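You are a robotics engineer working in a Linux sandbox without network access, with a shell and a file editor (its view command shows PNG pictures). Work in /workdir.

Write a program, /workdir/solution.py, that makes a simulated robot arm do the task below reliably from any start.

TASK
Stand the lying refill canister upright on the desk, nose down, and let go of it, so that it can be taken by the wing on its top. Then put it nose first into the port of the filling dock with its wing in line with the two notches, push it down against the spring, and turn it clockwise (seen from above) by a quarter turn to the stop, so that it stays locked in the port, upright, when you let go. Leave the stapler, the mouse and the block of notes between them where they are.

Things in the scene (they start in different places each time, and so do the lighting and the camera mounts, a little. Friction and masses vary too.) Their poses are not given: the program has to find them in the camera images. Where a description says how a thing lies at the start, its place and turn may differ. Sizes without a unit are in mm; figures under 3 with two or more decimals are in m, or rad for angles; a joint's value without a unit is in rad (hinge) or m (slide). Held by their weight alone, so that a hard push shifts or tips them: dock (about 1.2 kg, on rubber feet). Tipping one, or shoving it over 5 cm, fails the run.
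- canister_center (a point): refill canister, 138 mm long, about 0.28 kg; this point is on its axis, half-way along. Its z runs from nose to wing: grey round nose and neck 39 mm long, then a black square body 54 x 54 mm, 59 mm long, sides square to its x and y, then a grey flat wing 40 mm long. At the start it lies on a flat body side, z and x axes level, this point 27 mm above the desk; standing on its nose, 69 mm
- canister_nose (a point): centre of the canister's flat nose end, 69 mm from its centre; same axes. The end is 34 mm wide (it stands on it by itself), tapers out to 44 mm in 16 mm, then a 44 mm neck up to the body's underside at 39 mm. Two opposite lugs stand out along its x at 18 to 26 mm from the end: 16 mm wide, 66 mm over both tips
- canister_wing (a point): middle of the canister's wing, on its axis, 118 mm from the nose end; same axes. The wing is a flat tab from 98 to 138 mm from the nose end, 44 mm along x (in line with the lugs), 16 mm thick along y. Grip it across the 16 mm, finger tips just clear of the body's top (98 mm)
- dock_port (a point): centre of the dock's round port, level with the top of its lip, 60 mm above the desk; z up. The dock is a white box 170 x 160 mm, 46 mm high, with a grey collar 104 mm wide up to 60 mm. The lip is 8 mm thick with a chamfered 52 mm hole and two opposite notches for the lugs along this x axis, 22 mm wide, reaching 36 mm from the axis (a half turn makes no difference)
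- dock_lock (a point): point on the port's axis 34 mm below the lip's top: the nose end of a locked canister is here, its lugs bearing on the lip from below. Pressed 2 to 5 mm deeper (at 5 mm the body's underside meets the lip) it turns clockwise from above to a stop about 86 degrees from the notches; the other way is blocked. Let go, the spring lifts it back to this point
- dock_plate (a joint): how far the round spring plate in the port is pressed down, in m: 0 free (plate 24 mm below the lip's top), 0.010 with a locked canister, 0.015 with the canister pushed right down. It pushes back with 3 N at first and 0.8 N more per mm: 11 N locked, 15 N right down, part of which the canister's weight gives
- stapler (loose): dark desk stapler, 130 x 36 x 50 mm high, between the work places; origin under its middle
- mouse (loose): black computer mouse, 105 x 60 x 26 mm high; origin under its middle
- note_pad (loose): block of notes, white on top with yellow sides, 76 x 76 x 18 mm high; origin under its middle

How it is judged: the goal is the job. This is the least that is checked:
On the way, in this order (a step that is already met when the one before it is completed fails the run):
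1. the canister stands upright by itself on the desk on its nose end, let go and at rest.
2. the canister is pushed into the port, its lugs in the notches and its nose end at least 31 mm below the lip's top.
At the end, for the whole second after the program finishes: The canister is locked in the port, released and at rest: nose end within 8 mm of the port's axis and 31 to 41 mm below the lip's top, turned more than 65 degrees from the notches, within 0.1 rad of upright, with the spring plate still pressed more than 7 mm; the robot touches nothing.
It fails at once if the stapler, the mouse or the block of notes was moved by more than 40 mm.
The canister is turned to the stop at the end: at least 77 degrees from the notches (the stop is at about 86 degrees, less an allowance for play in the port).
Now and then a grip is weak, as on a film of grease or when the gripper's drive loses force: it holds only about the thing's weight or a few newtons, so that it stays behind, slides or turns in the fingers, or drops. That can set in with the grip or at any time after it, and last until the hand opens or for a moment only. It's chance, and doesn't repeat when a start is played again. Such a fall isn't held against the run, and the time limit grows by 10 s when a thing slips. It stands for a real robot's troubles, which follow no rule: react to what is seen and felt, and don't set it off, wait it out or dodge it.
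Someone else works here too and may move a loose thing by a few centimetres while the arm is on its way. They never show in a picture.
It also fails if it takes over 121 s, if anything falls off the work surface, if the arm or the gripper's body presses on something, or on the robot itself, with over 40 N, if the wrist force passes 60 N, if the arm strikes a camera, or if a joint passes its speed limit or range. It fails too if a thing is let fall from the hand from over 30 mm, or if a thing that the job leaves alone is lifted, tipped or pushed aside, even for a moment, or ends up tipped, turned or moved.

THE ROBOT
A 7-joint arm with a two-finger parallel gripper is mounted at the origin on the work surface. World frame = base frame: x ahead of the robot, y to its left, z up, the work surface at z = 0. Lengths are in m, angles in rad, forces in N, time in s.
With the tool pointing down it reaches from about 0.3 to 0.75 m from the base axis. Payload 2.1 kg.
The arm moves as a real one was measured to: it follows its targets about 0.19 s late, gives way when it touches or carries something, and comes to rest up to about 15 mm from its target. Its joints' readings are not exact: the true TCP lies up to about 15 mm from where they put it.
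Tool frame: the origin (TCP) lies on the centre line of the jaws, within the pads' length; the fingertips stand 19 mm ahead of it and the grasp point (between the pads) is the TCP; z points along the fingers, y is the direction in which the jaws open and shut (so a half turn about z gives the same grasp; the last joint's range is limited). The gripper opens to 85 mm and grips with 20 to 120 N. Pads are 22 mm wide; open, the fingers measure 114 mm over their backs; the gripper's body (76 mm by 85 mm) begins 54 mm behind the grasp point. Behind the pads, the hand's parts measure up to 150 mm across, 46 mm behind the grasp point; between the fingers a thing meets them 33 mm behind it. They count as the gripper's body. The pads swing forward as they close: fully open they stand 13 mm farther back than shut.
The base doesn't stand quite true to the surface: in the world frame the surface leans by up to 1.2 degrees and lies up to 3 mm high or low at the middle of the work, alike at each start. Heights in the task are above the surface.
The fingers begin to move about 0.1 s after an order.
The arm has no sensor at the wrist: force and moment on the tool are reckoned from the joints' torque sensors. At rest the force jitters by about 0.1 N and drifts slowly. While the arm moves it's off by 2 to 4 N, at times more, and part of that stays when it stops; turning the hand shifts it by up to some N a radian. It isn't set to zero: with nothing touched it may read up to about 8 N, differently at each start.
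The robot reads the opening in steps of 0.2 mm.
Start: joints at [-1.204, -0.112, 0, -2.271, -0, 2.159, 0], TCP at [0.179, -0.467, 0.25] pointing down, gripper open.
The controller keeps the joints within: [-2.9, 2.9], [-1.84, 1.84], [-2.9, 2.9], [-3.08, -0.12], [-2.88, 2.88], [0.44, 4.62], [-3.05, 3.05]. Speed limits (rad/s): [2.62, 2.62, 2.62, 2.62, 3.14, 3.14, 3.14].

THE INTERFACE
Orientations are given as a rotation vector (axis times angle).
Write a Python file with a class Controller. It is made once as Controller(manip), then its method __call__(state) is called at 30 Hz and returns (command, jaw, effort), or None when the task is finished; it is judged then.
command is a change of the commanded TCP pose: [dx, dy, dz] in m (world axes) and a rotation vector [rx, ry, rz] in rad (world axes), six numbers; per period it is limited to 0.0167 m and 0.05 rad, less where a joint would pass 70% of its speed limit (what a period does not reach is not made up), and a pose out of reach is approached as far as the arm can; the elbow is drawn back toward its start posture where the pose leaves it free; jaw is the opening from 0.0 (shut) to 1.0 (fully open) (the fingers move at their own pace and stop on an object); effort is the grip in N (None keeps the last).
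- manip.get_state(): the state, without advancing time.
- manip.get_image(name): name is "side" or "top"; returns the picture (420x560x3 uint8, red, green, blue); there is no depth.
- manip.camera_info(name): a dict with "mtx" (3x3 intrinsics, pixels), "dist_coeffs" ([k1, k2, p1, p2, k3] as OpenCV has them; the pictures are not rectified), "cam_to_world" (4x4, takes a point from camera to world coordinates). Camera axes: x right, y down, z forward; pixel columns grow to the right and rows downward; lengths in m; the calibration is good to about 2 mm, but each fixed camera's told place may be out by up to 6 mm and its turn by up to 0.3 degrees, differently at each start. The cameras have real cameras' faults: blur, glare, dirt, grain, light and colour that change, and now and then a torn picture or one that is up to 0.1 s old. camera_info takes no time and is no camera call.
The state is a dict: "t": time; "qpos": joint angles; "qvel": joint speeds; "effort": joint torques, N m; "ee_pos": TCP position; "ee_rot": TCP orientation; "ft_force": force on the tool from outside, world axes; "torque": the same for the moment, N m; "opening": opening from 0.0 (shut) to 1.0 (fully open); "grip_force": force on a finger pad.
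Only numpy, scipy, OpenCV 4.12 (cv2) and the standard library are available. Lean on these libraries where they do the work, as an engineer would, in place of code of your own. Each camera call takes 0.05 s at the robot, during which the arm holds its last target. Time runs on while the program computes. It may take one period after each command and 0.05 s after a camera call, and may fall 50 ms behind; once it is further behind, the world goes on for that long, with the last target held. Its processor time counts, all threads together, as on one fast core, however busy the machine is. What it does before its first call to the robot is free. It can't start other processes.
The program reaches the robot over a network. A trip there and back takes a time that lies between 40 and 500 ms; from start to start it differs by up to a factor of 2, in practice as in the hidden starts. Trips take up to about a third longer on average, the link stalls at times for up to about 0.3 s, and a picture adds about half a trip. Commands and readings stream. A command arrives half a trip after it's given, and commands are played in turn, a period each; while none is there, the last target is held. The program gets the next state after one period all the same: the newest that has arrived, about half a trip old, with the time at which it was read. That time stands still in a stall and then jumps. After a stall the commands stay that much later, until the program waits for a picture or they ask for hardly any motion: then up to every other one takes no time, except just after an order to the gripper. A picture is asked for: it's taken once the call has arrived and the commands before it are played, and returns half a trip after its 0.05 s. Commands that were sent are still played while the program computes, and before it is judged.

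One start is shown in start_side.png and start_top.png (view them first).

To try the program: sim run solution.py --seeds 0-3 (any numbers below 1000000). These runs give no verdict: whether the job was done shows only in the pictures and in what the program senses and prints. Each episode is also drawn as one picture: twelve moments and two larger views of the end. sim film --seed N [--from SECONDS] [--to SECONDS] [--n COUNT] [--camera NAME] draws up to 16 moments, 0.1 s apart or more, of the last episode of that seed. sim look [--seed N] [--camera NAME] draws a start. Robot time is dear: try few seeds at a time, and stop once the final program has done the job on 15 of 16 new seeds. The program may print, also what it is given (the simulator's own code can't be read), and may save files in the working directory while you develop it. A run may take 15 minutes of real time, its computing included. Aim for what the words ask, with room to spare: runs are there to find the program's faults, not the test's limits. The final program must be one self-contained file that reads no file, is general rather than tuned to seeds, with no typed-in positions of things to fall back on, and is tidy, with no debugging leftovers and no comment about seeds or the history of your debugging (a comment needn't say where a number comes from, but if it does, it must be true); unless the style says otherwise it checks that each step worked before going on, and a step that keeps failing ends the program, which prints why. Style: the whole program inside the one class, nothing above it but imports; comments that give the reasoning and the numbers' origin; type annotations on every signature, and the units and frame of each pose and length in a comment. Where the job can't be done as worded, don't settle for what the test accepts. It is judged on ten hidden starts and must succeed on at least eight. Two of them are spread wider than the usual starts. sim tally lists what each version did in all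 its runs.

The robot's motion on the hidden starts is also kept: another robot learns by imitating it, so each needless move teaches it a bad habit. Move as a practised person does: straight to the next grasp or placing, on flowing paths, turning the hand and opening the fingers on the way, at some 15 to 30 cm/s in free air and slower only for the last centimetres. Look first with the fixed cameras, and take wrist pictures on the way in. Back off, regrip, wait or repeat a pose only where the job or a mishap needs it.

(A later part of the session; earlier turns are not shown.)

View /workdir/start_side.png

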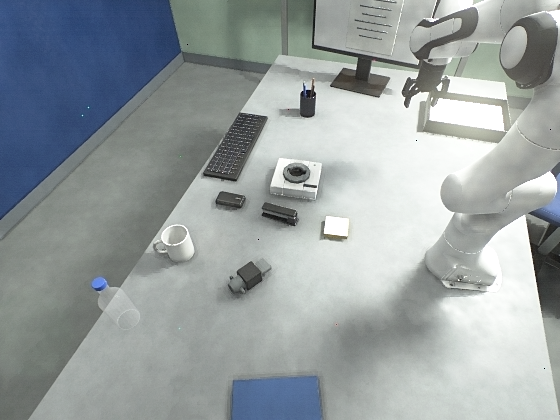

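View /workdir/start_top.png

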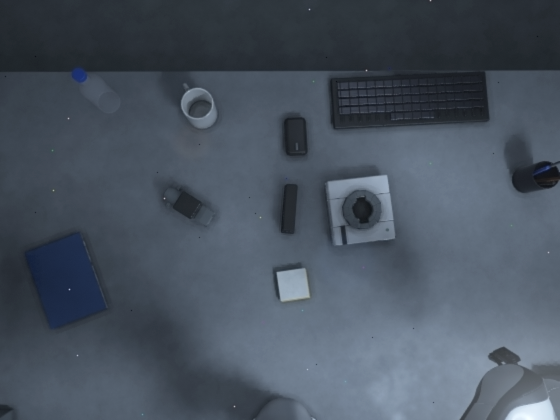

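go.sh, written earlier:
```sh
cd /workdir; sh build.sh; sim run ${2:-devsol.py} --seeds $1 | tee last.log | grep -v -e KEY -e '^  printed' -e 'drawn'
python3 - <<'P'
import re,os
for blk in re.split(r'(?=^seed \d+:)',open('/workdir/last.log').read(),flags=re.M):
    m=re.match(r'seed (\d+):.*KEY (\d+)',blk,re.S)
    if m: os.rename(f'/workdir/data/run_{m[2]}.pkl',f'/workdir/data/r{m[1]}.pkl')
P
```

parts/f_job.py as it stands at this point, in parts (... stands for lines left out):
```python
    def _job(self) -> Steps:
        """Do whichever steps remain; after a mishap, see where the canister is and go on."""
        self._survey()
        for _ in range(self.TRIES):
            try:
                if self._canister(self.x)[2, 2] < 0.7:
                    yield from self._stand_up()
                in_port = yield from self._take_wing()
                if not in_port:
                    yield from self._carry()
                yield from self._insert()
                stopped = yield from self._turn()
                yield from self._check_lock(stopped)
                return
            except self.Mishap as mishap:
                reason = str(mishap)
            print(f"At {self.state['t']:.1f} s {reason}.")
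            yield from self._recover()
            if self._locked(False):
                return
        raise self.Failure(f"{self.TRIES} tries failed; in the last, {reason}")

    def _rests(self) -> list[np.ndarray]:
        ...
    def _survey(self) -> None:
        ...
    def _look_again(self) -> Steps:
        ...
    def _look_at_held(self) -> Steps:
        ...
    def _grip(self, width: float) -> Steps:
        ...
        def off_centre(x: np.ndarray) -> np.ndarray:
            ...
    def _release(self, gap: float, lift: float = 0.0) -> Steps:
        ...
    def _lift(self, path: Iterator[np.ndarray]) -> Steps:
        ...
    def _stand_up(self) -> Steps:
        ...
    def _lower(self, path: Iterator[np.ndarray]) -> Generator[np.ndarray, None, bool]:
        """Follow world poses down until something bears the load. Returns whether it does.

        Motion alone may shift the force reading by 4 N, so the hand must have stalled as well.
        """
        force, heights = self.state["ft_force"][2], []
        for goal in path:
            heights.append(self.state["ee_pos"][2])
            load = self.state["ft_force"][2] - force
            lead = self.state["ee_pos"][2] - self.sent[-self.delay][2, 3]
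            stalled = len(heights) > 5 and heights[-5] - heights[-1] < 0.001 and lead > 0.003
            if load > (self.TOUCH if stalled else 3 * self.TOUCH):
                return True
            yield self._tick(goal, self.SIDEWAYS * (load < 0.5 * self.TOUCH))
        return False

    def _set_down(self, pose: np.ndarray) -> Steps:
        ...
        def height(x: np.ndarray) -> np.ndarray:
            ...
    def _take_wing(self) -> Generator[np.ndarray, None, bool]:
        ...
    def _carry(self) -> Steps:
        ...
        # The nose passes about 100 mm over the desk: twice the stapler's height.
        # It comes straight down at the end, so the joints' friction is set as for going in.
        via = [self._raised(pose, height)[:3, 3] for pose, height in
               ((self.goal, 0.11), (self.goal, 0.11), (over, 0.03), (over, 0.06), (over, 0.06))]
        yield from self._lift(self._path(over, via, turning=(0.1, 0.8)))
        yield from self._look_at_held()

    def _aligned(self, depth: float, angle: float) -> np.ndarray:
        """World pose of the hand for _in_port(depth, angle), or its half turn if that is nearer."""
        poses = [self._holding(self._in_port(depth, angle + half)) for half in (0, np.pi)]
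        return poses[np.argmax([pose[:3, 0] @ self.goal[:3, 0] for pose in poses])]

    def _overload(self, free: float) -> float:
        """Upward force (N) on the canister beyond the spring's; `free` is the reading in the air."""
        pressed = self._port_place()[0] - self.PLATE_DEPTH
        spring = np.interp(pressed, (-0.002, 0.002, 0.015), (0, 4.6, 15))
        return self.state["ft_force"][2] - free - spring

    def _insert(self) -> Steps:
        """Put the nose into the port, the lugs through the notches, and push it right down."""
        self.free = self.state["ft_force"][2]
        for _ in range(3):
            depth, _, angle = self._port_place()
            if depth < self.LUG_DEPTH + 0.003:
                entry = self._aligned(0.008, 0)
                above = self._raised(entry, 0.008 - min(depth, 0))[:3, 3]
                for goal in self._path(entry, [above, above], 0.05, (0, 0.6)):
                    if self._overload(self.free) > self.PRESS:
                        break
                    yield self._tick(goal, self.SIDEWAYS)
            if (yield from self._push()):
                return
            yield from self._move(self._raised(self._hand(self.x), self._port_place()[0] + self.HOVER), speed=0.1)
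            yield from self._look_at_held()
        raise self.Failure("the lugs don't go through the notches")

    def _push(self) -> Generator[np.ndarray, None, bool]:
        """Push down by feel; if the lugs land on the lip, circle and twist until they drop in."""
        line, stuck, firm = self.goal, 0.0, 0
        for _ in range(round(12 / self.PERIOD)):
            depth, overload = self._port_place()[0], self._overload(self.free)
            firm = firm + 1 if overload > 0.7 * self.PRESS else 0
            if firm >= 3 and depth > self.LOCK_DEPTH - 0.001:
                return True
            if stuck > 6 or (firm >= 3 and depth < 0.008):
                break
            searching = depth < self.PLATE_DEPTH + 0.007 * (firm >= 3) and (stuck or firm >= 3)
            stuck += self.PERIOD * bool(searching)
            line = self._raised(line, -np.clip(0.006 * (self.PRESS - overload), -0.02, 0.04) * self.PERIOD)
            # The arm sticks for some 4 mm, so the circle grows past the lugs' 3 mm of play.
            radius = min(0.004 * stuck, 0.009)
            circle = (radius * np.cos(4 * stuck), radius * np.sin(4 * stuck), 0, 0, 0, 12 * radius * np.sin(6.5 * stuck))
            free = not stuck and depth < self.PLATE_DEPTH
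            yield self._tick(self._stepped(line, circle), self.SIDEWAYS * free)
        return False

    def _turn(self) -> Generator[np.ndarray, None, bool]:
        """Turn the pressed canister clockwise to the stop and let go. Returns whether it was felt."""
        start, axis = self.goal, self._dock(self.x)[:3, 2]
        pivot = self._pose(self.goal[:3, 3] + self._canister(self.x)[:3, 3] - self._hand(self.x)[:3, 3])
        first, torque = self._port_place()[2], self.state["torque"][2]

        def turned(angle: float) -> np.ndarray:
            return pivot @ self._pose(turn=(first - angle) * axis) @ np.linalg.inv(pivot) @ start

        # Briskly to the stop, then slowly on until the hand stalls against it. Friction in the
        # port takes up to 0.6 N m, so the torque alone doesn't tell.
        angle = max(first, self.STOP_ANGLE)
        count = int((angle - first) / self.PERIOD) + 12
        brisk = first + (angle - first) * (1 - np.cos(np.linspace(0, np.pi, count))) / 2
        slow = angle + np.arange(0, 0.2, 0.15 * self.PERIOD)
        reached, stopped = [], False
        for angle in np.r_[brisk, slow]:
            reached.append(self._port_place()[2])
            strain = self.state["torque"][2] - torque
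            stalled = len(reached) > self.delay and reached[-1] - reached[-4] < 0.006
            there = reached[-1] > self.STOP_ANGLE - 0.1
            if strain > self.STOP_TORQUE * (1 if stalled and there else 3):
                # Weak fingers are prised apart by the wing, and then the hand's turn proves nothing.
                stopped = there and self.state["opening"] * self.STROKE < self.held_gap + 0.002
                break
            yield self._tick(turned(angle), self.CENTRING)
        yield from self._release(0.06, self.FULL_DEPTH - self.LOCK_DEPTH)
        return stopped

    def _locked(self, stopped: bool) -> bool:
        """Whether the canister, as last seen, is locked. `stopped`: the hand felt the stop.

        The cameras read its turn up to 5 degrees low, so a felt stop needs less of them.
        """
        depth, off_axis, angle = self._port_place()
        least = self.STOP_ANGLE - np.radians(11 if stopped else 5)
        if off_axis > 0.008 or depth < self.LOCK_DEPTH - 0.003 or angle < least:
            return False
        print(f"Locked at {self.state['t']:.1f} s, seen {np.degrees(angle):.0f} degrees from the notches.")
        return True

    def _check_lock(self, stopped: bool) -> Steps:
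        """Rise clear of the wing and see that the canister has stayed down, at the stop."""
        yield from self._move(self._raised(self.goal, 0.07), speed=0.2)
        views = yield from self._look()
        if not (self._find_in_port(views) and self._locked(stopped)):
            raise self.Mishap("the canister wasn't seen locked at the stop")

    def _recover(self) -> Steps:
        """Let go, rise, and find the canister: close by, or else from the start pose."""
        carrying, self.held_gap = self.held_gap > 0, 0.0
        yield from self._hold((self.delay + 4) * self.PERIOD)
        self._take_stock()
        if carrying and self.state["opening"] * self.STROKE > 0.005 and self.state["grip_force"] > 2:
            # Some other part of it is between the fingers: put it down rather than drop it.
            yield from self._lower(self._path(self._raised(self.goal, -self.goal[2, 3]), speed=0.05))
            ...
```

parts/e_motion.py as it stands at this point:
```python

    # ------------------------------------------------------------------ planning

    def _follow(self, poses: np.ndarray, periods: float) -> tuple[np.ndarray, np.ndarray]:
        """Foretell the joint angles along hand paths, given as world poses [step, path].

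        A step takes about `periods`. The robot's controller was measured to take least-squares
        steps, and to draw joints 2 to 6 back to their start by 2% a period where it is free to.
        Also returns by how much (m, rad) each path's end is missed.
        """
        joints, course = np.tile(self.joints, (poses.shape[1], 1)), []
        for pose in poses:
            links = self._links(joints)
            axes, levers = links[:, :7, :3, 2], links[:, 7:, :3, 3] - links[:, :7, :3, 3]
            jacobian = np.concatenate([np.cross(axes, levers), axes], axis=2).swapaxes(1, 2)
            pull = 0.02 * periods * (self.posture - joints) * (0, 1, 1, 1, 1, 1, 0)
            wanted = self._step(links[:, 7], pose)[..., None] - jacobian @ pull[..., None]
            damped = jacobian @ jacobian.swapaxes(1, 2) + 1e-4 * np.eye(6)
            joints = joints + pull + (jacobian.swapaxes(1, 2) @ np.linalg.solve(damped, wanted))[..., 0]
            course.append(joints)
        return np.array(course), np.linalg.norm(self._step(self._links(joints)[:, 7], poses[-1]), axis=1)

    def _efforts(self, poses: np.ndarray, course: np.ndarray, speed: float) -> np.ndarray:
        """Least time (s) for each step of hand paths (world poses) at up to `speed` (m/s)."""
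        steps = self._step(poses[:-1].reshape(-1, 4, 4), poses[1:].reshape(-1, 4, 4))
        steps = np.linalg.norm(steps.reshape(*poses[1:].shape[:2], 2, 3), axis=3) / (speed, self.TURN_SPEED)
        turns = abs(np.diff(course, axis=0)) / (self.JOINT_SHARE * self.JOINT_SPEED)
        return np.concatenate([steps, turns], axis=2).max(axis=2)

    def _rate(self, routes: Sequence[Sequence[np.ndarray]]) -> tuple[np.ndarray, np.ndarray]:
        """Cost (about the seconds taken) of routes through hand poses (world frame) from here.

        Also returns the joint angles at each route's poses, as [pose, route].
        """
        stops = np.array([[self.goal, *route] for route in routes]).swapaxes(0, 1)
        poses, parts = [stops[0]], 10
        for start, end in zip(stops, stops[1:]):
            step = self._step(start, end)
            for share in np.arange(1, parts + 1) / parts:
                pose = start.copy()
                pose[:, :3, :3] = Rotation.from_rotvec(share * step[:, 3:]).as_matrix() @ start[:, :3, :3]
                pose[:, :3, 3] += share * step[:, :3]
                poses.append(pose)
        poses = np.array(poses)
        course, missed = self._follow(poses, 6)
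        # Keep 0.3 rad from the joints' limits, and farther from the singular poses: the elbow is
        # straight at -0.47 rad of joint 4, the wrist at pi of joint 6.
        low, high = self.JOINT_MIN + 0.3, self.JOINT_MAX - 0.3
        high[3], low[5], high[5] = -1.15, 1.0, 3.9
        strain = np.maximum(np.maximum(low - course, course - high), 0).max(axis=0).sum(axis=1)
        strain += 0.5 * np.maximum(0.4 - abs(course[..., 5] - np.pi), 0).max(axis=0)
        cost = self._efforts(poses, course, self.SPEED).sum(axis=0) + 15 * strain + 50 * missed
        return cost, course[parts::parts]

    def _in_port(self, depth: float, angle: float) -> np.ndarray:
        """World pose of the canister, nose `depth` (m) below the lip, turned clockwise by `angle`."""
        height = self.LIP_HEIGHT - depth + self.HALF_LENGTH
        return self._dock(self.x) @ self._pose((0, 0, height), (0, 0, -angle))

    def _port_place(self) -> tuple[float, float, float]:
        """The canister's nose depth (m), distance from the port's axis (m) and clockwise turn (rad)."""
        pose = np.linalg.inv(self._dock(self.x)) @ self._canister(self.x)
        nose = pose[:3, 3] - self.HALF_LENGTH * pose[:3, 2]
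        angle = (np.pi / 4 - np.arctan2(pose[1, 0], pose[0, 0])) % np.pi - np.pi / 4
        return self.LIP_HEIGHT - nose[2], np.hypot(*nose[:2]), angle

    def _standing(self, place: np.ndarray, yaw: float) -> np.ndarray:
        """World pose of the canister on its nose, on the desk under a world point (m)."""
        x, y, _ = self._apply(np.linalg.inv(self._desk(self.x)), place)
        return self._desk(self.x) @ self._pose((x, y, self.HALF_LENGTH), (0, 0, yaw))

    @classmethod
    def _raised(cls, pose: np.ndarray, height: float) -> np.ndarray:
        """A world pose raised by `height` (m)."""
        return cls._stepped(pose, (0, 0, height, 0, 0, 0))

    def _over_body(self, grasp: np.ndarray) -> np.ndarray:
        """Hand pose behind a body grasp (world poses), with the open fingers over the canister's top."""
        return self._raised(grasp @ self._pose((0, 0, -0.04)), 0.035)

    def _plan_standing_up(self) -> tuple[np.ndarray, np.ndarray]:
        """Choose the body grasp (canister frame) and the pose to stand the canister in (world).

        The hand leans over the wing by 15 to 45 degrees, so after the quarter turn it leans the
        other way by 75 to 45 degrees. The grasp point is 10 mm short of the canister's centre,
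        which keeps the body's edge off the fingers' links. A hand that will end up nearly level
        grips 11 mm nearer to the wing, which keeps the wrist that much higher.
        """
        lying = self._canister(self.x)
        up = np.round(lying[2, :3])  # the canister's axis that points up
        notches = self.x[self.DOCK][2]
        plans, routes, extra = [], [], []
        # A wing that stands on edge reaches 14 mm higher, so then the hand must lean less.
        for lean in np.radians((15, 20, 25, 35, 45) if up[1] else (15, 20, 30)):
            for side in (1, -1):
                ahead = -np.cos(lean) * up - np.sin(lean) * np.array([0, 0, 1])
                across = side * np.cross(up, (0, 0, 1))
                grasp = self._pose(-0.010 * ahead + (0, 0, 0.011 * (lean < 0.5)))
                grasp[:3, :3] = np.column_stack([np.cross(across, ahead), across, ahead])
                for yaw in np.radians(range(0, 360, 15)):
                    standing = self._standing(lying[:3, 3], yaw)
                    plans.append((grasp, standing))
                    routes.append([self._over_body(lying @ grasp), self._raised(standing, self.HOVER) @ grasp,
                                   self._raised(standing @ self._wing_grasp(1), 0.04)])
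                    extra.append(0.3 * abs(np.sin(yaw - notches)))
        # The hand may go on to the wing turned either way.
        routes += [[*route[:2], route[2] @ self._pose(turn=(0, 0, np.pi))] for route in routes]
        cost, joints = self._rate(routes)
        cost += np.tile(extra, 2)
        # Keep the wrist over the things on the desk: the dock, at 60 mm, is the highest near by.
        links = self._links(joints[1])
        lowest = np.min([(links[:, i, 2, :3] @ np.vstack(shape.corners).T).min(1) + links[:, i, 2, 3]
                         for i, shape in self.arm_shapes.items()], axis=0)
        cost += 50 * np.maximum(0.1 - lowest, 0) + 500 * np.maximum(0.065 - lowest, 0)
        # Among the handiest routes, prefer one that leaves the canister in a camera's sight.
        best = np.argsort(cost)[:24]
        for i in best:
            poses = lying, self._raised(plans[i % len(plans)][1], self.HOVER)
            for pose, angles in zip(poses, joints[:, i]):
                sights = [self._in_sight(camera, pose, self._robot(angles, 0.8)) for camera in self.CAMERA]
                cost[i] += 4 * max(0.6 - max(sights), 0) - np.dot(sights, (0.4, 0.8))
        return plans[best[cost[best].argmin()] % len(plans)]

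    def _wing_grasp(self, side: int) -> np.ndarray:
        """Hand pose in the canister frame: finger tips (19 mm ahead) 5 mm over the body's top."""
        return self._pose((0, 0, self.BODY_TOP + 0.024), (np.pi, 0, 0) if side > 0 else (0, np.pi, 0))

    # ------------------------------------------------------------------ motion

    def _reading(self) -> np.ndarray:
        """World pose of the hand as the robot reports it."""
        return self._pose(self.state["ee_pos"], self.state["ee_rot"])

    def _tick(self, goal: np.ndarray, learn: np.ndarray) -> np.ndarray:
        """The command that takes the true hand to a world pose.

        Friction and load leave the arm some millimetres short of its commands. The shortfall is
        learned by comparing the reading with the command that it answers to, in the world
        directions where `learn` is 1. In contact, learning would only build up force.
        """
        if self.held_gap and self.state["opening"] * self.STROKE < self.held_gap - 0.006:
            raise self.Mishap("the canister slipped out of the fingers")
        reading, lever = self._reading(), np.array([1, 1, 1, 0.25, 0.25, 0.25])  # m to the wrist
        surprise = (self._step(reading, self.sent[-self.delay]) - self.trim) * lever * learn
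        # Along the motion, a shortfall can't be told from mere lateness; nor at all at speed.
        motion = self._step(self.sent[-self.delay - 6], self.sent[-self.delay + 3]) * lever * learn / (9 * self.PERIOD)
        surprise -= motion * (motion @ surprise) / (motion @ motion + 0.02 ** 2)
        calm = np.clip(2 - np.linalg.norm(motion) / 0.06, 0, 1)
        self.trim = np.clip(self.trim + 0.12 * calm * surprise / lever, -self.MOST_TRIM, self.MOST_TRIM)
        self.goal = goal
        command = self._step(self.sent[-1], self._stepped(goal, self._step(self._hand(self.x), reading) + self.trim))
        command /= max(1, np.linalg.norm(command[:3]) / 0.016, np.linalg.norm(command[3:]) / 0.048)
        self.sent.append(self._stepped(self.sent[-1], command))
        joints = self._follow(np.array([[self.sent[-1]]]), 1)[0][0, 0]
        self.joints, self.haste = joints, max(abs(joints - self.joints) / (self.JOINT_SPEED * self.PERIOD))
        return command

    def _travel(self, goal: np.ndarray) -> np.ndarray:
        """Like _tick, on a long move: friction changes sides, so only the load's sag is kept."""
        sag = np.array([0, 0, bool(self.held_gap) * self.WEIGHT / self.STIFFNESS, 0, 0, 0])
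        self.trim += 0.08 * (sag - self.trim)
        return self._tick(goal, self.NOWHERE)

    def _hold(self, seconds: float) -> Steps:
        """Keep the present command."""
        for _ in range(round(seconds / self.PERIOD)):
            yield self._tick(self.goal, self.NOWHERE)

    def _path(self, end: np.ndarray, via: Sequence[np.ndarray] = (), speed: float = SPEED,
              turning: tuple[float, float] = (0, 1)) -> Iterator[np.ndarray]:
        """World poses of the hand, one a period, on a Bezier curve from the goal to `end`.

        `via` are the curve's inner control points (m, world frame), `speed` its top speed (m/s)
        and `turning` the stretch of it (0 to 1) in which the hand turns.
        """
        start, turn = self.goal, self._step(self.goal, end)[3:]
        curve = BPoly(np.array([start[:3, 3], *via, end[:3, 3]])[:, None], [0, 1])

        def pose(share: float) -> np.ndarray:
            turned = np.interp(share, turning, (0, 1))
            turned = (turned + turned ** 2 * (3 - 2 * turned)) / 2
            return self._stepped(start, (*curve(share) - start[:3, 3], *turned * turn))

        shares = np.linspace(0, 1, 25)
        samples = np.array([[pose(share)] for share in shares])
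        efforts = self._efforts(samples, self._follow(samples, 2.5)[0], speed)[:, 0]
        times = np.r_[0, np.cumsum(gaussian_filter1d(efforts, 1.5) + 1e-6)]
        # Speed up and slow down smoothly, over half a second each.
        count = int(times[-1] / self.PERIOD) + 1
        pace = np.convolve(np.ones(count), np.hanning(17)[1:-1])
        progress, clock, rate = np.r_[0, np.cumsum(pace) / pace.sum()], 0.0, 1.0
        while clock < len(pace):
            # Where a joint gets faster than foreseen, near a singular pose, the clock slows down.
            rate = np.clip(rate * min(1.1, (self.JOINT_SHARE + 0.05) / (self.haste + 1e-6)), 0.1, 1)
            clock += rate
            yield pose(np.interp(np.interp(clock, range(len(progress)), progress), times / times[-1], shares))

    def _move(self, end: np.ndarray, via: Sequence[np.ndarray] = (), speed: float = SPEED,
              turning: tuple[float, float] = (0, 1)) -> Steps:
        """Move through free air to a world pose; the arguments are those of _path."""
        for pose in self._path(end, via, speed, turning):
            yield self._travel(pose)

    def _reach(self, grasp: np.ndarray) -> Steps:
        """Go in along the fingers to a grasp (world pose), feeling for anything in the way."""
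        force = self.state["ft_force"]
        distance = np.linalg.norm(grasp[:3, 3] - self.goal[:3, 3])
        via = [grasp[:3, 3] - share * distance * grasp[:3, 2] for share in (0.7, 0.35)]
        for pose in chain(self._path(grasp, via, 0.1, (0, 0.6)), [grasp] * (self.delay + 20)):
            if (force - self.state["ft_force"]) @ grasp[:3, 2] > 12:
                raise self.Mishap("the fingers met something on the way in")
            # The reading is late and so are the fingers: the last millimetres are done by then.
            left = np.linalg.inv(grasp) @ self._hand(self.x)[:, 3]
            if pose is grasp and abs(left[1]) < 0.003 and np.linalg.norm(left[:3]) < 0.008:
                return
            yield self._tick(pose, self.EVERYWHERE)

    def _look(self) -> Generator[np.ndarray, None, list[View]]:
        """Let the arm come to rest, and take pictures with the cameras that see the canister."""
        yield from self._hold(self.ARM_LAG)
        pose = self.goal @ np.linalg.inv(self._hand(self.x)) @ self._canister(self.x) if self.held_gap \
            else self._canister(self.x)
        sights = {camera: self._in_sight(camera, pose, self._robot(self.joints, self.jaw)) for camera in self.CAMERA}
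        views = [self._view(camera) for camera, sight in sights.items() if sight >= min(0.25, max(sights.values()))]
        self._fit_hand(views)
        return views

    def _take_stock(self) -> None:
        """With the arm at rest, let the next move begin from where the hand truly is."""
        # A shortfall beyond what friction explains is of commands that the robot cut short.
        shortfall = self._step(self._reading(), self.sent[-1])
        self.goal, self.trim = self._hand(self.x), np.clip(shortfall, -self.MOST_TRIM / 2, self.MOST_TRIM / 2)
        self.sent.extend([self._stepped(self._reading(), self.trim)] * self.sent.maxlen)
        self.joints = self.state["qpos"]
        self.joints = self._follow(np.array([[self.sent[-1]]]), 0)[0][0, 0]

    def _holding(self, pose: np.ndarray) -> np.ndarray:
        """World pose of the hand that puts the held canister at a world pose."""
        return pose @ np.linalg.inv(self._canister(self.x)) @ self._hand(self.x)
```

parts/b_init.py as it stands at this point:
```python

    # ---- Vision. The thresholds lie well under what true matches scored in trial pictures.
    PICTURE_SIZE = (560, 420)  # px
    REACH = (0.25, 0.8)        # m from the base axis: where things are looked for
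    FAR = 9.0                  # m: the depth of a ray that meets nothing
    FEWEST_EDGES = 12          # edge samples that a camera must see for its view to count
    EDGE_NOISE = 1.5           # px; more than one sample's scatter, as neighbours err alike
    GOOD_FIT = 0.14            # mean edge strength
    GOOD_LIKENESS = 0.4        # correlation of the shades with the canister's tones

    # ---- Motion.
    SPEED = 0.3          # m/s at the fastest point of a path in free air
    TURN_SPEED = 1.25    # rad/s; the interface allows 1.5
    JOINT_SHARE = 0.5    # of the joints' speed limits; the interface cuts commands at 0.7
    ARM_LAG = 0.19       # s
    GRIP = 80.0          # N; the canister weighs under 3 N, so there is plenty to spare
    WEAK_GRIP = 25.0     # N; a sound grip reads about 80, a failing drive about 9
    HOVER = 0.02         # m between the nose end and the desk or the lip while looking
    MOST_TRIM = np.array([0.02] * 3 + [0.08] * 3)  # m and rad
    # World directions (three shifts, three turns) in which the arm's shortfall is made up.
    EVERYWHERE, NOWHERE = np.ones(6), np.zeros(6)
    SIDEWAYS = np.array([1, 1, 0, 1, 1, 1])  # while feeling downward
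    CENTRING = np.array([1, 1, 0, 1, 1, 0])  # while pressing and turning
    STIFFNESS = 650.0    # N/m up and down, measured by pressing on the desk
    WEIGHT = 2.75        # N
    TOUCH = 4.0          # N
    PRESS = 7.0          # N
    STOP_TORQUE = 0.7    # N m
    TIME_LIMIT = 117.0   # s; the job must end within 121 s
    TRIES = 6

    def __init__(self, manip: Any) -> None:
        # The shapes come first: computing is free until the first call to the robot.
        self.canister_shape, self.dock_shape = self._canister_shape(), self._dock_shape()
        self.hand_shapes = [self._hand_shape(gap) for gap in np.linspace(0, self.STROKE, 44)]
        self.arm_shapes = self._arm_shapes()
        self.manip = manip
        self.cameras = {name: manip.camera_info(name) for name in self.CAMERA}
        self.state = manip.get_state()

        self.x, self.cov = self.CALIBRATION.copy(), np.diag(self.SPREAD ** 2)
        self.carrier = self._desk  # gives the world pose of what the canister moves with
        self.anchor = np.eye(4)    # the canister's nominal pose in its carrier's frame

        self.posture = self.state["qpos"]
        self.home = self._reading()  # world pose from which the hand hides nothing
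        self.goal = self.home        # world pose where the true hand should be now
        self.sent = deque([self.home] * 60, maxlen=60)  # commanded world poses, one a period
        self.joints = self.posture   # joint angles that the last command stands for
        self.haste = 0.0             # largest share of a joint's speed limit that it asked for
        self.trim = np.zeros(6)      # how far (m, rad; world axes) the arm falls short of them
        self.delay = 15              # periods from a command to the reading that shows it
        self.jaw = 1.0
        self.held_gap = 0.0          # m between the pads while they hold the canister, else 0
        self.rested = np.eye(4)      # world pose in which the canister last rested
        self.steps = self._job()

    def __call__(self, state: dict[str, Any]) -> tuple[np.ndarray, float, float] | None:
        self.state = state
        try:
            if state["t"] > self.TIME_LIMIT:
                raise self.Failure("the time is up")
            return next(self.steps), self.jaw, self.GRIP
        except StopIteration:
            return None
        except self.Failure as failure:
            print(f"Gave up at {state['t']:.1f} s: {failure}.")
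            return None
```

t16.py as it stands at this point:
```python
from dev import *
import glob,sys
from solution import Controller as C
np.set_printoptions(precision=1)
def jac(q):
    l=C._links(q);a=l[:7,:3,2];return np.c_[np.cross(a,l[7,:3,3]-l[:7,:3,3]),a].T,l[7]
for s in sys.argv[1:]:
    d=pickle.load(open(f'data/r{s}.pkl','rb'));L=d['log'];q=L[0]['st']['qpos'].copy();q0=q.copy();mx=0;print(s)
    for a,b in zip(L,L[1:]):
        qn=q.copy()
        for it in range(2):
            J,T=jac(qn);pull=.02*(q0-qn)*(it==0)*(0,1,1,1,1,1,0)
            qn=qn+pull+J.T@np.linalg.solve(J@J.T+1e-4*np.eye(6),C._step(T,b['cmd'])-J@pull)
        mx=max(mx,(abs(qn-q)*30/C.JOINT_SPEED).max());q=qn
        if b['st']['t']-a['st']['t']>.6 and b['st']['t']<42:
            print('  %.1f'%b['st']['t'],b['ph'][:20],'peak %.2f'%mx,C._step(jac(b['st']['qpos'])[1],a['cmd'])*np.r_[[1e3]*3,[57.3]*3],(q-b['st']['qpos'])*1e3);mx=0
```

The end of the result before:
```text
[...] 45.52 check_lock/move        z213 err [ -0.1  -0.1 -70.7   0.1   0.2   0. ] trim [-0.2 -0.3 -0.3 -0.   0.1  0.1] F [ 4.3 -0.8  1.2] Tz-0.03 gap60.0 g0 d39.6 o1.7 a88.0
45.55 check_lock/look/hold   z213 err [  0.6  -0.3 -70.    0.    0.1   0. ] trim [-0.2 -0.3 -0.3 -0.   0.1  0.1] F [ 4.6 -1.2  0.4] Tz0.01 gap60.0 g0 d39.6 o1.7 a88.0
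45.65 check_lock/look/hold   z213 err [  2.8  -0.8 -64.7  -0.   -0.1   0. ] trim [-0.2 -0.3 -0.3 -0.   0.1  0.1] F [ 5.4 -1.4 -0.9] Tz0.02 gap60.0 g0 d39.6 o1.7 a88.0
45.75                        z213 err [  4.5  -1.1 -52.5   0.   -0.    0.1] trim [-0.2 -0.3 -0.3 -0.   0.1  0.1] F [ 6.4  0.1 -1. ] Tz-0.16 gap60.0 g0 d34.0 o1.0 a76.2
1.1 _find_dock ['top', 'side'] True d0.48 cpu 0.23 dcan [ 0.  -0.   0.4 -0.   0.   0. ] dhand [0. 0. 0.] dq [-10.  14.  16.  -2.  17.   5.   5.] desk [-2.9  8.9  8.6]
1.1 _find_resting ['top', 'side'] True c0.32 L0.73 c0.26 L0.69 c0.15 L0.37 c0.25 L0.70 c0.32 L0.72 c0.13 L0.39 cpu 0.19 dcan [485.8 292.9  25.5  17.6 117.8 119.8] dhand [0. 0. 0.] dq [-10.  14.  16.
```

```bash
cd /workdir && sed -n 214,292p parts/d_vision.py; cat t8.py; cat ed.py
```

```text
        return [desk @ self._pose((xs[i, j], ys[i, j], 0), (0, 0, yaws[contrast[:, i, j].argmax()]))
                for i, j in peaks[np.argsort(-score[tuple(peaks.T)])[:count]]]

    def _find_dock(self, views: Sequence[View]) -> bool:
        """Find the dock anywhere in reach, by its dark port and collar on the white box."""
        desk, still = self._desk(self.x), np.zeros((1, 3))
        dark, bright = self._rings([(0.012, 0.05), (0.042, self.LIP_HEIGHT)], 4), self._rings([(0.069, 0.046)], 6)
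        spots = self._spots(views, dark, bright, np.radians([0, 20, 40]), 3)
        _, pose = self._search(views, self.dock_shape, spots, still, 7)[0]
        _, pose = self._search(views[:1], self.dock_shape, self._turned(pose, range(0, 90, 6)), still, 7)[0]
        # The box is nearly square, so both cameras decide which way the notches run.
        _, pose = self._search(views, self.dock_shape, self._turned(pose, (-3, 0, 3, 87, 90, 93)), still, 7)[0]
        self.x[self.DOCK] = self._step(np.eye(4), np.linalg.inv(desk) @ pose)[[0, 1, 5]]
        self.cov[self.DOCK] = self.cov[:, self.DOCK] = 0
        self._loosen(self.DOCK, (0.02, 0.02, 0.1))
        return self._fit(views, self.dock_shape, self._dock) >= self.GOOD_FIT

    def _find_canister(self, views: Sequence[View], rests: Sequence[np.ndarray]) -> bool:
        """Find the canister anywhere in reach: a black square between two grey ends.

        `rests` are the ways it may rest, as poses in the desk frame with any long axis along y.
        """
        dark = self._box((-0.015, 0.015), (-0.016, 0.016), (2 * self.HALF_BODY,))
        bright = self._box((0,), (-0.054, 0.054), (0.04,))
        spots = self._spots(views, dark, bright, np.radians(np.arange(0, 180, 20)), 6)
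        poses = [pose for spot, rest in product(spots, rests)
                 if np.linalg.norm(spot[:3, 3] - self._dock(self.x)[:3, 3]) > 0.09
                 for pose in self._turned(spot @ rest, range(0, 180, 15))]
        matches = self._search(views, self.canister_shape, poses, self._grid(self._desk(self.x), 0.02), 1)
        # Nose and wing look much alike, so both ways round are fitted and compared.
        poses = [pose for _, match in matches[:3] for pose in self._turned(match, (0, 180))]
        return self._find_resting(views, poses, 0.006, len(poses))

    def _turned(self, pose: np.ndarray, degrees: Sequence[float]) -> list[np.ndarray]:
        """A world pose turned about the desk's normal by each of the angles (degrees)."""
        up = self._desk(self.x)[:3, 2]
        return [self._stepped(pose, (0, 0, 0, *np.radians(angle) * up)) for angle in degrees]

    @staticmethod
    def _grid(frame: np.ndarray, reach: float) -> np.ndarray:
        """World shifts (m) of up to `reach` in the xy plane of a frame, 2 mm (under 1 px) apart."""
        ticks = np.arange(-reach, reach + 1e-6, 0.002)
        shifts = np.array(list(product(ticks, ticks, [0])))
        return shifts[np.linalg.norm(shifts, axis=1) <= reach + 1e-6] @ frame[:3, :3].T

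    def _surroundings(self) -> list[tuple[Shape, np.ndarray]]:
        """The robot and the dock, with their world poses: all that may hide the canister."""
        return self._robot(self.state["qpos"], self.state["opening"]) + [(self.dock_shape, self._dock(self.x))]

    def _fit_canister(self, views: Sequence[View]) -> float:
        """Update the filter with the canister's edges. Returns the match's merit, 0 if it is poor."""
        others = self._surroundings()
        fit = self._fit(views, self.canister_shape, self._canister, others)
        likeness = self._likeness(views, others)
        # Between the black fingers the grey wing is in shade, and its presence is felt anyway.
        alike = likeness >= self.GOOD_LIKENESS or self.held_gap
        return fit * likeness if fit >= self.GOOD_FIT and alike else 0.0

    def _find_resting(self, views: Sequence[View], poses: Sequence[np.ndarray], reach: float,
                      count: int = 2) -> bool:
        """Find the canister at rest within `reach` (m) of one of the world poses.

        The best `count` rough matches are fitted, free only to slide and to yaw; the best fit wins.
        """
        desk, before = self._desk(self.x), (self.x, self.cov, self.anchor, self.carrier)
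        clear = [self._unhidden(view) for view in views]
        best, kept = 0.0, before
        for _, pose in self._search(clear, self.canister_shape, poses, self._grid(desk, reach), 1)[:count]:
            self.x, self.cov, self.carrier = before[0].copy(), before[1].copy(), self._desk
            up = abs(pose[:3, :3].T @ desk[:3, 2]) > 0.7
            self._set_canister(pose, np.r_[np.where(up, 0.0005, 0.006), np.where(up, 0.2, 0.005)])
            merit = self._fit_canister(views)
            if merit > best:
                best, kept = merit, (self.x, self.cov, self.anchor, self.carrier)
        self.x, self.cov, self.anchor, self.carrier = kept
        return best > 0

    def _find_in_port(self, views: Sequence[View]) -> bool:
        """Find the canister upright in the port: on its lugs, on the plate, or under the lip."""
from dev import *
from solution import Controller
for s in range(18):
    c=Controller(load(s));t=time.time();c._survey();t1=time.time()
    orate=c._rate;keep=[]
    def rate(r):
        o=orate(r);keep.append((r,o));return o
    c._rate=rate
    g,st=c._plan_standing_up();t2=time.time();L=c._canister(c.x)
    routes,(cost,J)=keep[0];H=c._raised(st,c.HOVER)@g
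    i=min((i for i,r in enumerate(routes) if np.allclose(r[1],H)),key=lambda i:cost[i])
    print(s,'%.2f %.2f'%(t1-t,t2-t1),L[:2,3],'nose %.0f lean %.0f'%(np.degrees(np.arctan2(-L[1,2],-L[0,2])),np.degrees(np.arcsin(-g[2,2]))),'points %.0f cost %.1f'%(np.degrees(np.arctan2(H[1,2],H[0,2])),cost[i]),J[0,i,3:],J[1,i,3:],J[2,i,6:],
      [np.array([c._in_sight(n,P,c._robot(q,.8)) for n in c.CAMERA]) for P,q in((L,J[0,i]),(c._raised(st,.018),J[1,i]))])
def sub(p,*pairs):
    s=open(p).read()
    for a,b in pairs:
        assert a in s,a
        s=s.replace(a,b)
    open(p,'w').write(s)
def between(p,a,b,new):
    s=open(p).read();i=s.index(a);j=s.index(b,i) if b else len(s)
    open(p,'w').write(s[:i]+new+s[j:])
```

```bash
cd /workdir && cat > p1.py <<'EOF'
from ed import *
J='parts/f_job.py'
sub(J,('''        for _ in range(self.TRIES):
            try:
''','''        for _ in range(self.TRIES):
            stopped = False
            try:
'''),('''            if self._locked(False):''','''            if self._locked(stopped):'''),
('''        force, heights = self.state["ft_force"][2], []
        for goal in path:
            heights.append(self.state["ee_pos"][2])
            load = self.state["ft_force"][2] - force
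            lead = self.state["ee_pos"][2] - self.sent[-self.delay][2, 3]
            stalled = len(heights) > 5 and heights[-5] - heights[-1] < 0.001 and lead > 0.003
            if load > (self.TOUCH if stalled else 3 * self.TOUCH):
''','''        force = self.state["ft_force"][2]
        for goal in path:
            load = self.state["ft_force"][2] - force
            if load > (self.TOUCH if self._stalled() else 3 * self.TOUCH):
'''))
between(J,'    def _insert(self)','    def _check_lock','''    def _insert(self) -> Steps:
        """Put the nose into the port, the lugs through the notches, and push it right down."""
        free = self.state["ft_force"][2]
        for _ in range(3):
            depth = self._port_place()[0]
            if depth < self.LUG_DEPTH + 0.003:
                entry = self._aligned(0.008)
                above = self._raised(entry, 0.008 - min(depth, 0))[:3, 3]
                for goal in self._path(entry, [above, above], 0.05, (0, 0.6)):
                    if self._overload(free) > self.PRESS:
                        break
                    yield self._tick(goal, self.SIDEWAYS)
            if (yield from self._push(free)):
                return
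            out = self._raised(self._hand(self.x), self._port_place()[0] + self.HOVER)
            yield from self._move(out, speed=0.1)
            yield from self._look_at_held()
            free = self.state["ft_force"][2]
        raise self.Failure("the lugs don't go through the notches")

    def _push(self, free: float) -> Generator[np.ndarray, None, bool]:
        """Push down by feel; if the lugs land on the lip, circle and twist until they drop in.

        `free` is the force reading (N) in the air. Returns whether the canister went right down.
        """
        line, stuck, radius, firm = self.goal, 0.0, 0.0, 0
        for _ in range(round(12 / self.PERIOD)):
            depth, overload = self._port_place()[0], self._overload(free)
            # Once the lugs are in the notches it may press harder, as they rub there.
            entered = depth > (self.LUG_DEPTH + self.PLATE_DEPTH) / 2 + 0.001
            press = self.PRESS * (2 if entered else 1)
            firm = firm + 1 if overload > 0.7 * press and self._stalled() else 0
            if depth > self.FULL_DEPTH - 0.002 or (firm >= 3 and depth > self.LOCK_DEPTH - 0.001):
                return True
            if stuck > 6 or (firm >= 3 and depth < 0.008):
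                break
            # The force is read too late to end the push by, so the command slows down where it
            # is deep enough to bend the soft arm by the spring's 15 N and 4 N more.
            lead = self._hand(self.x)[2, 3] - line[2, 3]
            fastest = 0.04 if depth + lead < self.FULL_DEPTH + 19 / self.STIFFNESS else 0.005
            line = self._raised(line, -np.clip(0.006 * (press - overload), -0.02, fastest) * self.PERIOD)
            # The arm sticks for some 4 mm, so the circle grows past the lugs' 3 mm of play.
            searching = firm >= 3 or (stuck and depth < self.PLATE_DEPTH + 0.001)
            stuck += self.PERIOD * bool(searching)
            radius = min(radius + 0.004 * self.PERIOD, 0.009) if searching else 0.85 * radius
            circle = radius * np.array([np.cos(4 * stuck), np.sin(4 * stuck), 0, 0, 0, 12 * np.sin(6.5 * stuck)])
            yield self._tick(self._stepped(line, circle), self.SIDEWAYS * (not stuck and not entered))
        return False

    def _turn(self) -> Generator[np.ndarray, None, bool]:
        """Turn the pressed canister clockwise to the stop and let go. Returns whether it was felt."""
        start, axis = self.goal, self._dock(self.x)[:3, 2]
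        pivot = self._pose(self.goal[:3, 3] + self._canister(self.x)[:3, 3] - self._hand(self.x)[:3, 3])
        first, torque = self._port_place()[2], self.state["torque"][2]

        def turned(angle: float) -> np.ndarray:
            return pivot @ self._pose(turn=(first - angle) * axis) @ np.linalg.inv(pivot) @ start

        # Friction holds the hand about 0.1 rad behind its command. So turn briskly, at 1 rad/s
        # on average, to that far beyond the stop, and then slowly on until the stop is felt.
        end = max(first, self.STOP_ANGLE) + 0.1
        count = int((end - first) / self.PERIOD) + 8
        brisk = first + (end - first) * (1 - np.cos(np.linspace(0, np.pi, count))) / 2
        stopped = False
        for angle in np.r_[brisk, end + np.arange(0, 0.2, 0.07 * self.PERIOD)]:
            there = self._port_place()[2] > self.STOP_ANGLE - 0.1
            if self.state["torque"][2] - torque > self.STOP_TORQUE * (1 if there else 2.5):
                # Weak fingers are prised apart by the wing, and then the hand's turn proves nothing.
                stopped = there and self.state["opening"] * self.STROKE < self.held_gap + 0.002
                break
            yield self._tick(turned(angle), self.CENTRING)
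        yield from self._release(0.06, self.FULL_DEPTH - self.LOCK_DEPTH)
        return stopped

    def _locked(self, stopped: bool) -> bool:
        """Whether the canister, as last seen, is locked. `stopped`: the hand felt the stop.

        A brightly lit side of the body can make the cameras read its turn 10 degrees low. So
        after a felt stop they only have to confirm that it has stayed down and turned.
        """
        depth, off_axis, angle = self._port_place()
        least = self.STOP_ANGLE - np.radians(20 if stopped else 5)
        if off_axis > 0.008 or depth < self.LOCK_DEPTH - 0.003 or angle < least:
            return False
        print(f"Locked at {self.state['t']:.1f} s: the stop was {'felt' if stopped else 'not felt'}, "
              f"and the cameras read {np.degrees(angle):.0f} degrees from the notches.")
        return True

''')
between(J,'    def _aligned','    def _overload','''    def _aligned(self, depth: float) -> np.ndarray:
        """World pose of the hand that puts the lugs in the notches, nose `depth` (m) below the lip."""
        poses = [self._holding(self._in_port(depth, half)) for half in (0, np.pi)]
        return poses[np.argmax([pose[:3, 0] @ self.goal[:3, 0] for pose in poses])]

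''')
sub('parts/e_motion.py',('''    def _tick(self''','''    def _stalled(self) -> bool:
        """Whether the hand has all but stopped sinking (under 8 mm/s), though told to go lower."""
        (then, before), (now, height) = self.heights[0], self.heights[-1]
        return before - height < 0.008 * (now - then) and height - self.sent[-self.delay][2, 3] > 0.003

    def _tick(self'''))
sub('parts/b_init.py',('''        self.jaw = 1.0
''','''        self.heights = deque([(self.state["t"], self.home[2, 3])], maxlen=5)  # (s, m) as last read
        self.jaw = 1.0
'''),('''        self.state = state
        try:''','''        self.state = state
        if state["t"] > self.heights[-1][0]:  # a stalled link repeats its last reading
            self.heights.append((state["t"], state["ee_pos"][2]))
        try:'''))
sub('parts/a_head.py',('STOP_TORQUE = 0.7','STOP_TORQUE = 0.9'))
EOF
python3 p1.py; cat > fz.py <<'EOF'
import pickle,sys,numpy as np
for s in sys.argv[1:]:
    L=pickle.load(open(f'data/r{s}.pkl','rb'))['log'];o={}
    for l in L:
        k=l['ph'].split('/')[-1] if 'hold' not in l['ph'] else l['ph'].split('/')[-2]
        o[k]=max(o.get(k,0),np.linalg.norm(l['st']['ft_force']))
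    print(s,' '.join('%s %.0f'%kv for kv in o.items()))
EOF
sh go.sh 22-25; python3 summ.py 22 23 24 25; python3 fz.py 22 23 24 25; grep drawn last.log
```

```text
seed 22: ran (35.29 s, 1.52 s of it while the program computed)
  peaks (forces smoothed over 0.04 s; joint_speed as a share of its limit): {'wrist_N': 18.66, 'joint_speed': 0.52}
    Locked at 33.7 s: the stop was felt, and the cameras read 85 degrees from the notches.
seed 23: ran (39.95 s, 1.95 s of it while the program computed)
  peaks (forces smoothed over 0.04 s; joint_speed as a share of its limit): {'wrist_N': 22.93, 'joint_speed': 0.49}; upsets: ['canister was moved 27 mm at 3.4 s']
    At 30.1 s the canister wasn't seen locked at the stop.
    Locked at 38.4 s: the stop was felt, and the cameras read 85 degrees from the notches.
seed 24: ran (42.53 s, 1.69 s of it while the program computed)
  peaks (forces smoothed over 0.04 s; joint_speed as a share of its limit): {'wrist_N': 16.88, 'joint_speed': 0.5}; upsets: ['canister was moved 35 mm at 4.6 s']
    Locked at 40.9 s: the stop was not felt, and the cameras read 94 degrees from the notches.
seed 25: ran (36.67 s, 1.68 s of it while the program computed)
  peaks (forces smoothed over 0.04 s; joint_speed as a share of its limit): {'wrist_N': 17.29, 'joint_speed': 0.52}
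    Locked at 35.0 s: the stop was felt, and the cameras read 86 degrees from the notches.
4 run
22 delay 18 move 0.0 | reach 5.0 | grip 7.7 | [err [ 3.4 -0.   1.1]] lift 8.7 | set_down 11.1 | release 14.1 | move 15.0 | reach 17.3 | grip 20.9 | [err [-1.8  1.2  0.2]] lift 21.8 | insert 24.7 | turn 28.6 | release 31.0 | check_lock 32.1
   off at depth -10,0,8,16,30: [2.  1.  2.4 2.7 0.8] t on lip 0.2 depth 40.3 off max 3.2 angle 88.8 tq 1.4
   resting True c0.33 L0.66 c0.15 L0.44 c0.14 L0.43 c0.33 L0.66 c0.24 L0.66 c0.24 L0.64 dc 
   0.8 ts h0.44 dh[-0.6 -0.7  0.7] 
   5.9 s h0.51 dh[-2.1  0.2 -1.3] resting True c0.43 L0.71 c0.43 L0.71 dc[-0.2  0.1 -0.1  0.  -0.   1.3] 
   12.2 ts h0.39 dh[-0.1  0.5 -0.1] held True c0.33 L0.63 c0.34 L0.66 dc[-1.1  0.8  0.5  0.2  0.3  0. ] 
   18.6 ts h0.41 dh[ 0.1  0.1 -0. ] resting True c0.27 L0.56 c0.27 L0.56 dc[6.  2.  0.2 0.  0.  1.4] 
   25.4 s h0.34 dh[ 0. -0.  0.] held True c0.36 L0.58 c0.37 L0.65 dc[ 1.6  0.4  0.1  0.  -0.   0. ] 
   33.7 s h0.41 dh[0.1 0.2 0.2] resting True c0.30 L0.65 c0.35 L0.64 c0.34 L0.64 dc[   2.5    0.4    6.2   -1.1    1.1 -176.7] 
   dq [-8.9 13.5 16.  -4.1 15.5  4.9  4.  -3.1  9.5  8.4]
23 delay 15 move 0.0 | reach 4.8 | grip 7.3 | [err [1.5 1.2 3.6]] lift 8.2 | set_down 10.2 | release 13.2 | move 14.2 | reach 16.6 | grip 19.3 | [err [-1.6  0.1 -0.1]] lift 20.1 | insert 22.1 | turn 25.9 | release 27.8 | check_lock 28.6 | recover 29.7 | move 31.1 | reach 32.3 | grip 33.4 | [err [-0.6 -0.4  0. ]] insert 34.0 | turn 35.2 | release 35.9 | check_lock 36.8
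   off at depth -10,0,8,16,30: [1.  0.8 2.  2.3 2.9] t on lip 0.2 depth 39.5 off max 3.6 angle 88.3 tq 3.8
   resting True c0.32 L0.80 c0.24 L0.78 c0.17 L0.32 c0.16 L0.33 c0.13 L0.69 c0.15 L0.72 dc 
   0.7 ts h0.43 dh[-0.1 -1.7  2.4] 
   5.6 ts h0.29 dh[-1.5  1.1 -1.9] resting True c0.31 L0.74 c0.31 L0.72 dc[21.4 15.7 -0.1 -0.   0.  -1.2] 
   11.3 ts h0.42 dh[-0.8 -0.8 -1.6] held True c0.36 L0.72 c0.40 L0.72 dc[-1.4 -2.7 -0.6  0.9 -0.5 -0.1] 
   17.1 s h0.37 dh[ 0.3 -0.1  0. ] resting True c0.43 L0.68 c0.43 L0.67 dc[ 8.5  5.3 -0.1 -0.   0.  -0.7] 
   22.7 s h0.41 dh[-0.1 -0.   0.1] held True c0.33 L0.37 c0.34 L0.38 dc[-1.5  0.5  0.1 -0.   0.   0. ] 
   30.1 s h0.45 dh[-0.1  0.1  0. ] resting True c0.35 L0.51 c0.34 L0.49 c0.22 L0.44 dc[ 2.6  0.2  4.7 -0.3  0.1 10.7] 
   31.5 s h0.17 dh[ 0.  -0.2 -0.1] resting True c0.31 L0.50 c0.30 L0.49 c0.30 L0.52 dc[ 2.9  0.2  4.6 -0.3  0.  13.1] 
   38.4 s h0.49 dh[-0.  0.  0.] resting True c0.31 L0.45 c0.28 L0.48 c0.20 L0.39 dc[ 0.4 -0.5  5.4  0.1  0.1  3.3] 
   dq [-11.9  15.8  14.2  -2.   17.8   7.9   5.4  -4.3   9.8  10.3]
24 delay 20 move 0.0 | reach 5.3 | grip 8.6 | [err [0.4 0.6 2.3]] lift 9.6 | set_down 11.9 | release 15.3 | move 16.4 | reach 18.8 | grip 21.0 | [err [-5.8 -0.2  2.3]] lift 21.9 | insert 24.4 | turn 33.2 | release 37.9 | check_lock 39.0
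   off at depth -10,0,8,16,30: [3.9 3.7 1.5 0.7 0.6] t on lip 2.9 depth 41.6 off max 6.3 angle 100.1 tq 0.2
   resting True c0.39 L0.82 c0.39 L0.82 c0.30 L0.81 c0.28 L0.80 c0.20 L0.27 c0.17 L0.26 dc 
   1.1 ts h0.45 dh[-0.6  0.2 -0.6] 
   6.5 ts h0.42 dh[-1.3  0.7 -0.9] resting True c0.45 L0.82 c0.45 L0.82 dc[-31.2 -14.2   0.2   0.   -0.   -0. ] 
   13.2 ts h0.41 dh[-0.6  0.8  0.1] held True c0.32 L0.66 c0.36 L0.67 dc[ 0.   0.4 -0.3 -0.1  0.   0. ] 
   19.5 s h0.36 dh[ 0.1 -0.   0. ] resting True c0.32 L0.57 c0.31 L0.56 dc[ 2.4  1.  -0.  -0.   0.   0.6] 
   25.2 s h0.24 dh[-0.1 -0.2 -0.1] held True c0.40 L0.64 c0.40 L0.63 dc[-1.2 -0.2 -0.1 -0.   0.   0. ] 
   40.9 s h0.39 dh[0.1 0.3 0.4] resting True c0.33 L0.66 c0.29 L0.69 c0.18 L0.61 dc[   1.     1.4    7.2   -0.6    1.6 -176.5] 
   dq [-8.4 14.3 16.4 -2.8 19.4  3.6  5.2 -3.6  8.8  8.5]
25 delay 16 move 0.0 | reach 3.7 | grip 6.2 | [err [ 2.7 -4.6  3.7]] lift 6.9 | set_down 9.6 | release 12.3 | move 13.1 | reach 15.5 | grip 18.1 | [err [-1.5  0.5  1.6]] lift 18.8 | insert 21.6 | turn 30.4 | release 32.6 | check_lock 33.5
   off at depth -10,0,8,16,30: [2.3 3.5 3.7 1.9 0.7] t on lip 4.7 depth 38.1 off max 4.2 angle 90.7 tq 1.2
   resting True c0.25 L0.74 c0.19 L0.73 c0.18 L0.40 c0.18 L0.42 c0.18 L0.63 c0.17 L0.66 dc 
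   0.7 ts h0.41 dh[-2.  -1.1  0.7] 
   4.5 ts h0.47 dh[1.2 0.8 0.7] resting True c0.27 L0.80 c0.28 L0.78 dc[-0.9  0.7  0.1  0.  -0.   2.2] 
   10.7 ts h0.41 dh[-0.   1.3 -0.6] held True c0.39 L0.76 c0.41 L0.74 dc[-0.6 -0.1 -2.5  0.1 -0.1  0. ] 
   15.9 s h0.32 dh[0.8 0.  0.2] resting True c0.49 L0.76 c0.50 L0.76 dc[ 4.9  0.8 -0.1  0.   0.   0.7] 
   22.0 s h0.30 dh[-0.2  1.   0. ] held True c0.39 L0.66 c0.42 L0.66 dc[-3.   0.8 -0.3  0.   0.2  0. ] 
   35.0 s h0.36 dh[-0.3  0.3 -0.1] resting True c0.37 L0.79 c0.36 L0.78 c0.36 L0.79 dc[ 0.7 -3.8  3.7 -0.3  0.6  2. ] 
   dq [-7.7 12.1 14.2 -2.1 14.8  8.3  5.3 -3.5  7.8  8.9]
22 move 11 look 12 reach 10 grip 11 lift 14 lower 11 release 14 insert 10 push 10 turn 13  11
23 move 18 look 16 reach 17 grip 16 lift 17 lower 16 release 30 insert 15 push 21 turn 29 recover 15  15
24 move 7 look 5 reach 6 grip 6 lift 8 lower 9 release 14 insert 3 push 19 turn 18  3
25 move 5 look 5 reach 5 grip 28 lift 11 lower 6 release 18 insert 6 push 14 turn 18  3
seed 22 drawn, picture: /workdir/pics/film_33_22.png
seed 23 drawn, picture: /workdir/pics/film_33_23.png
seed 24 drawn, picture: /workdir/pics/film_33_24.png
seed 25 drawn, picture: /workdir/pics/film_33_25.png
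Traceback (most recent call last):
  File "/workdir/p1.py", line 130, in <module>
    sub('parts/a_head.py',('STOP_TORQUE = 0.7','STOP_TORQUE = 0.9'))
    ~~~^^^^^^^^^^^^^^^^^^^^^^^^^^^^^^^^^^^^^^^^^^^^^^^^^^^^^^^^^^^^^
  File "/workdir/ed.py", line 4, in sub
    assert a in s,a
           ^^^^^^
AssertionError: STOP_TORQUE = 0.7
```

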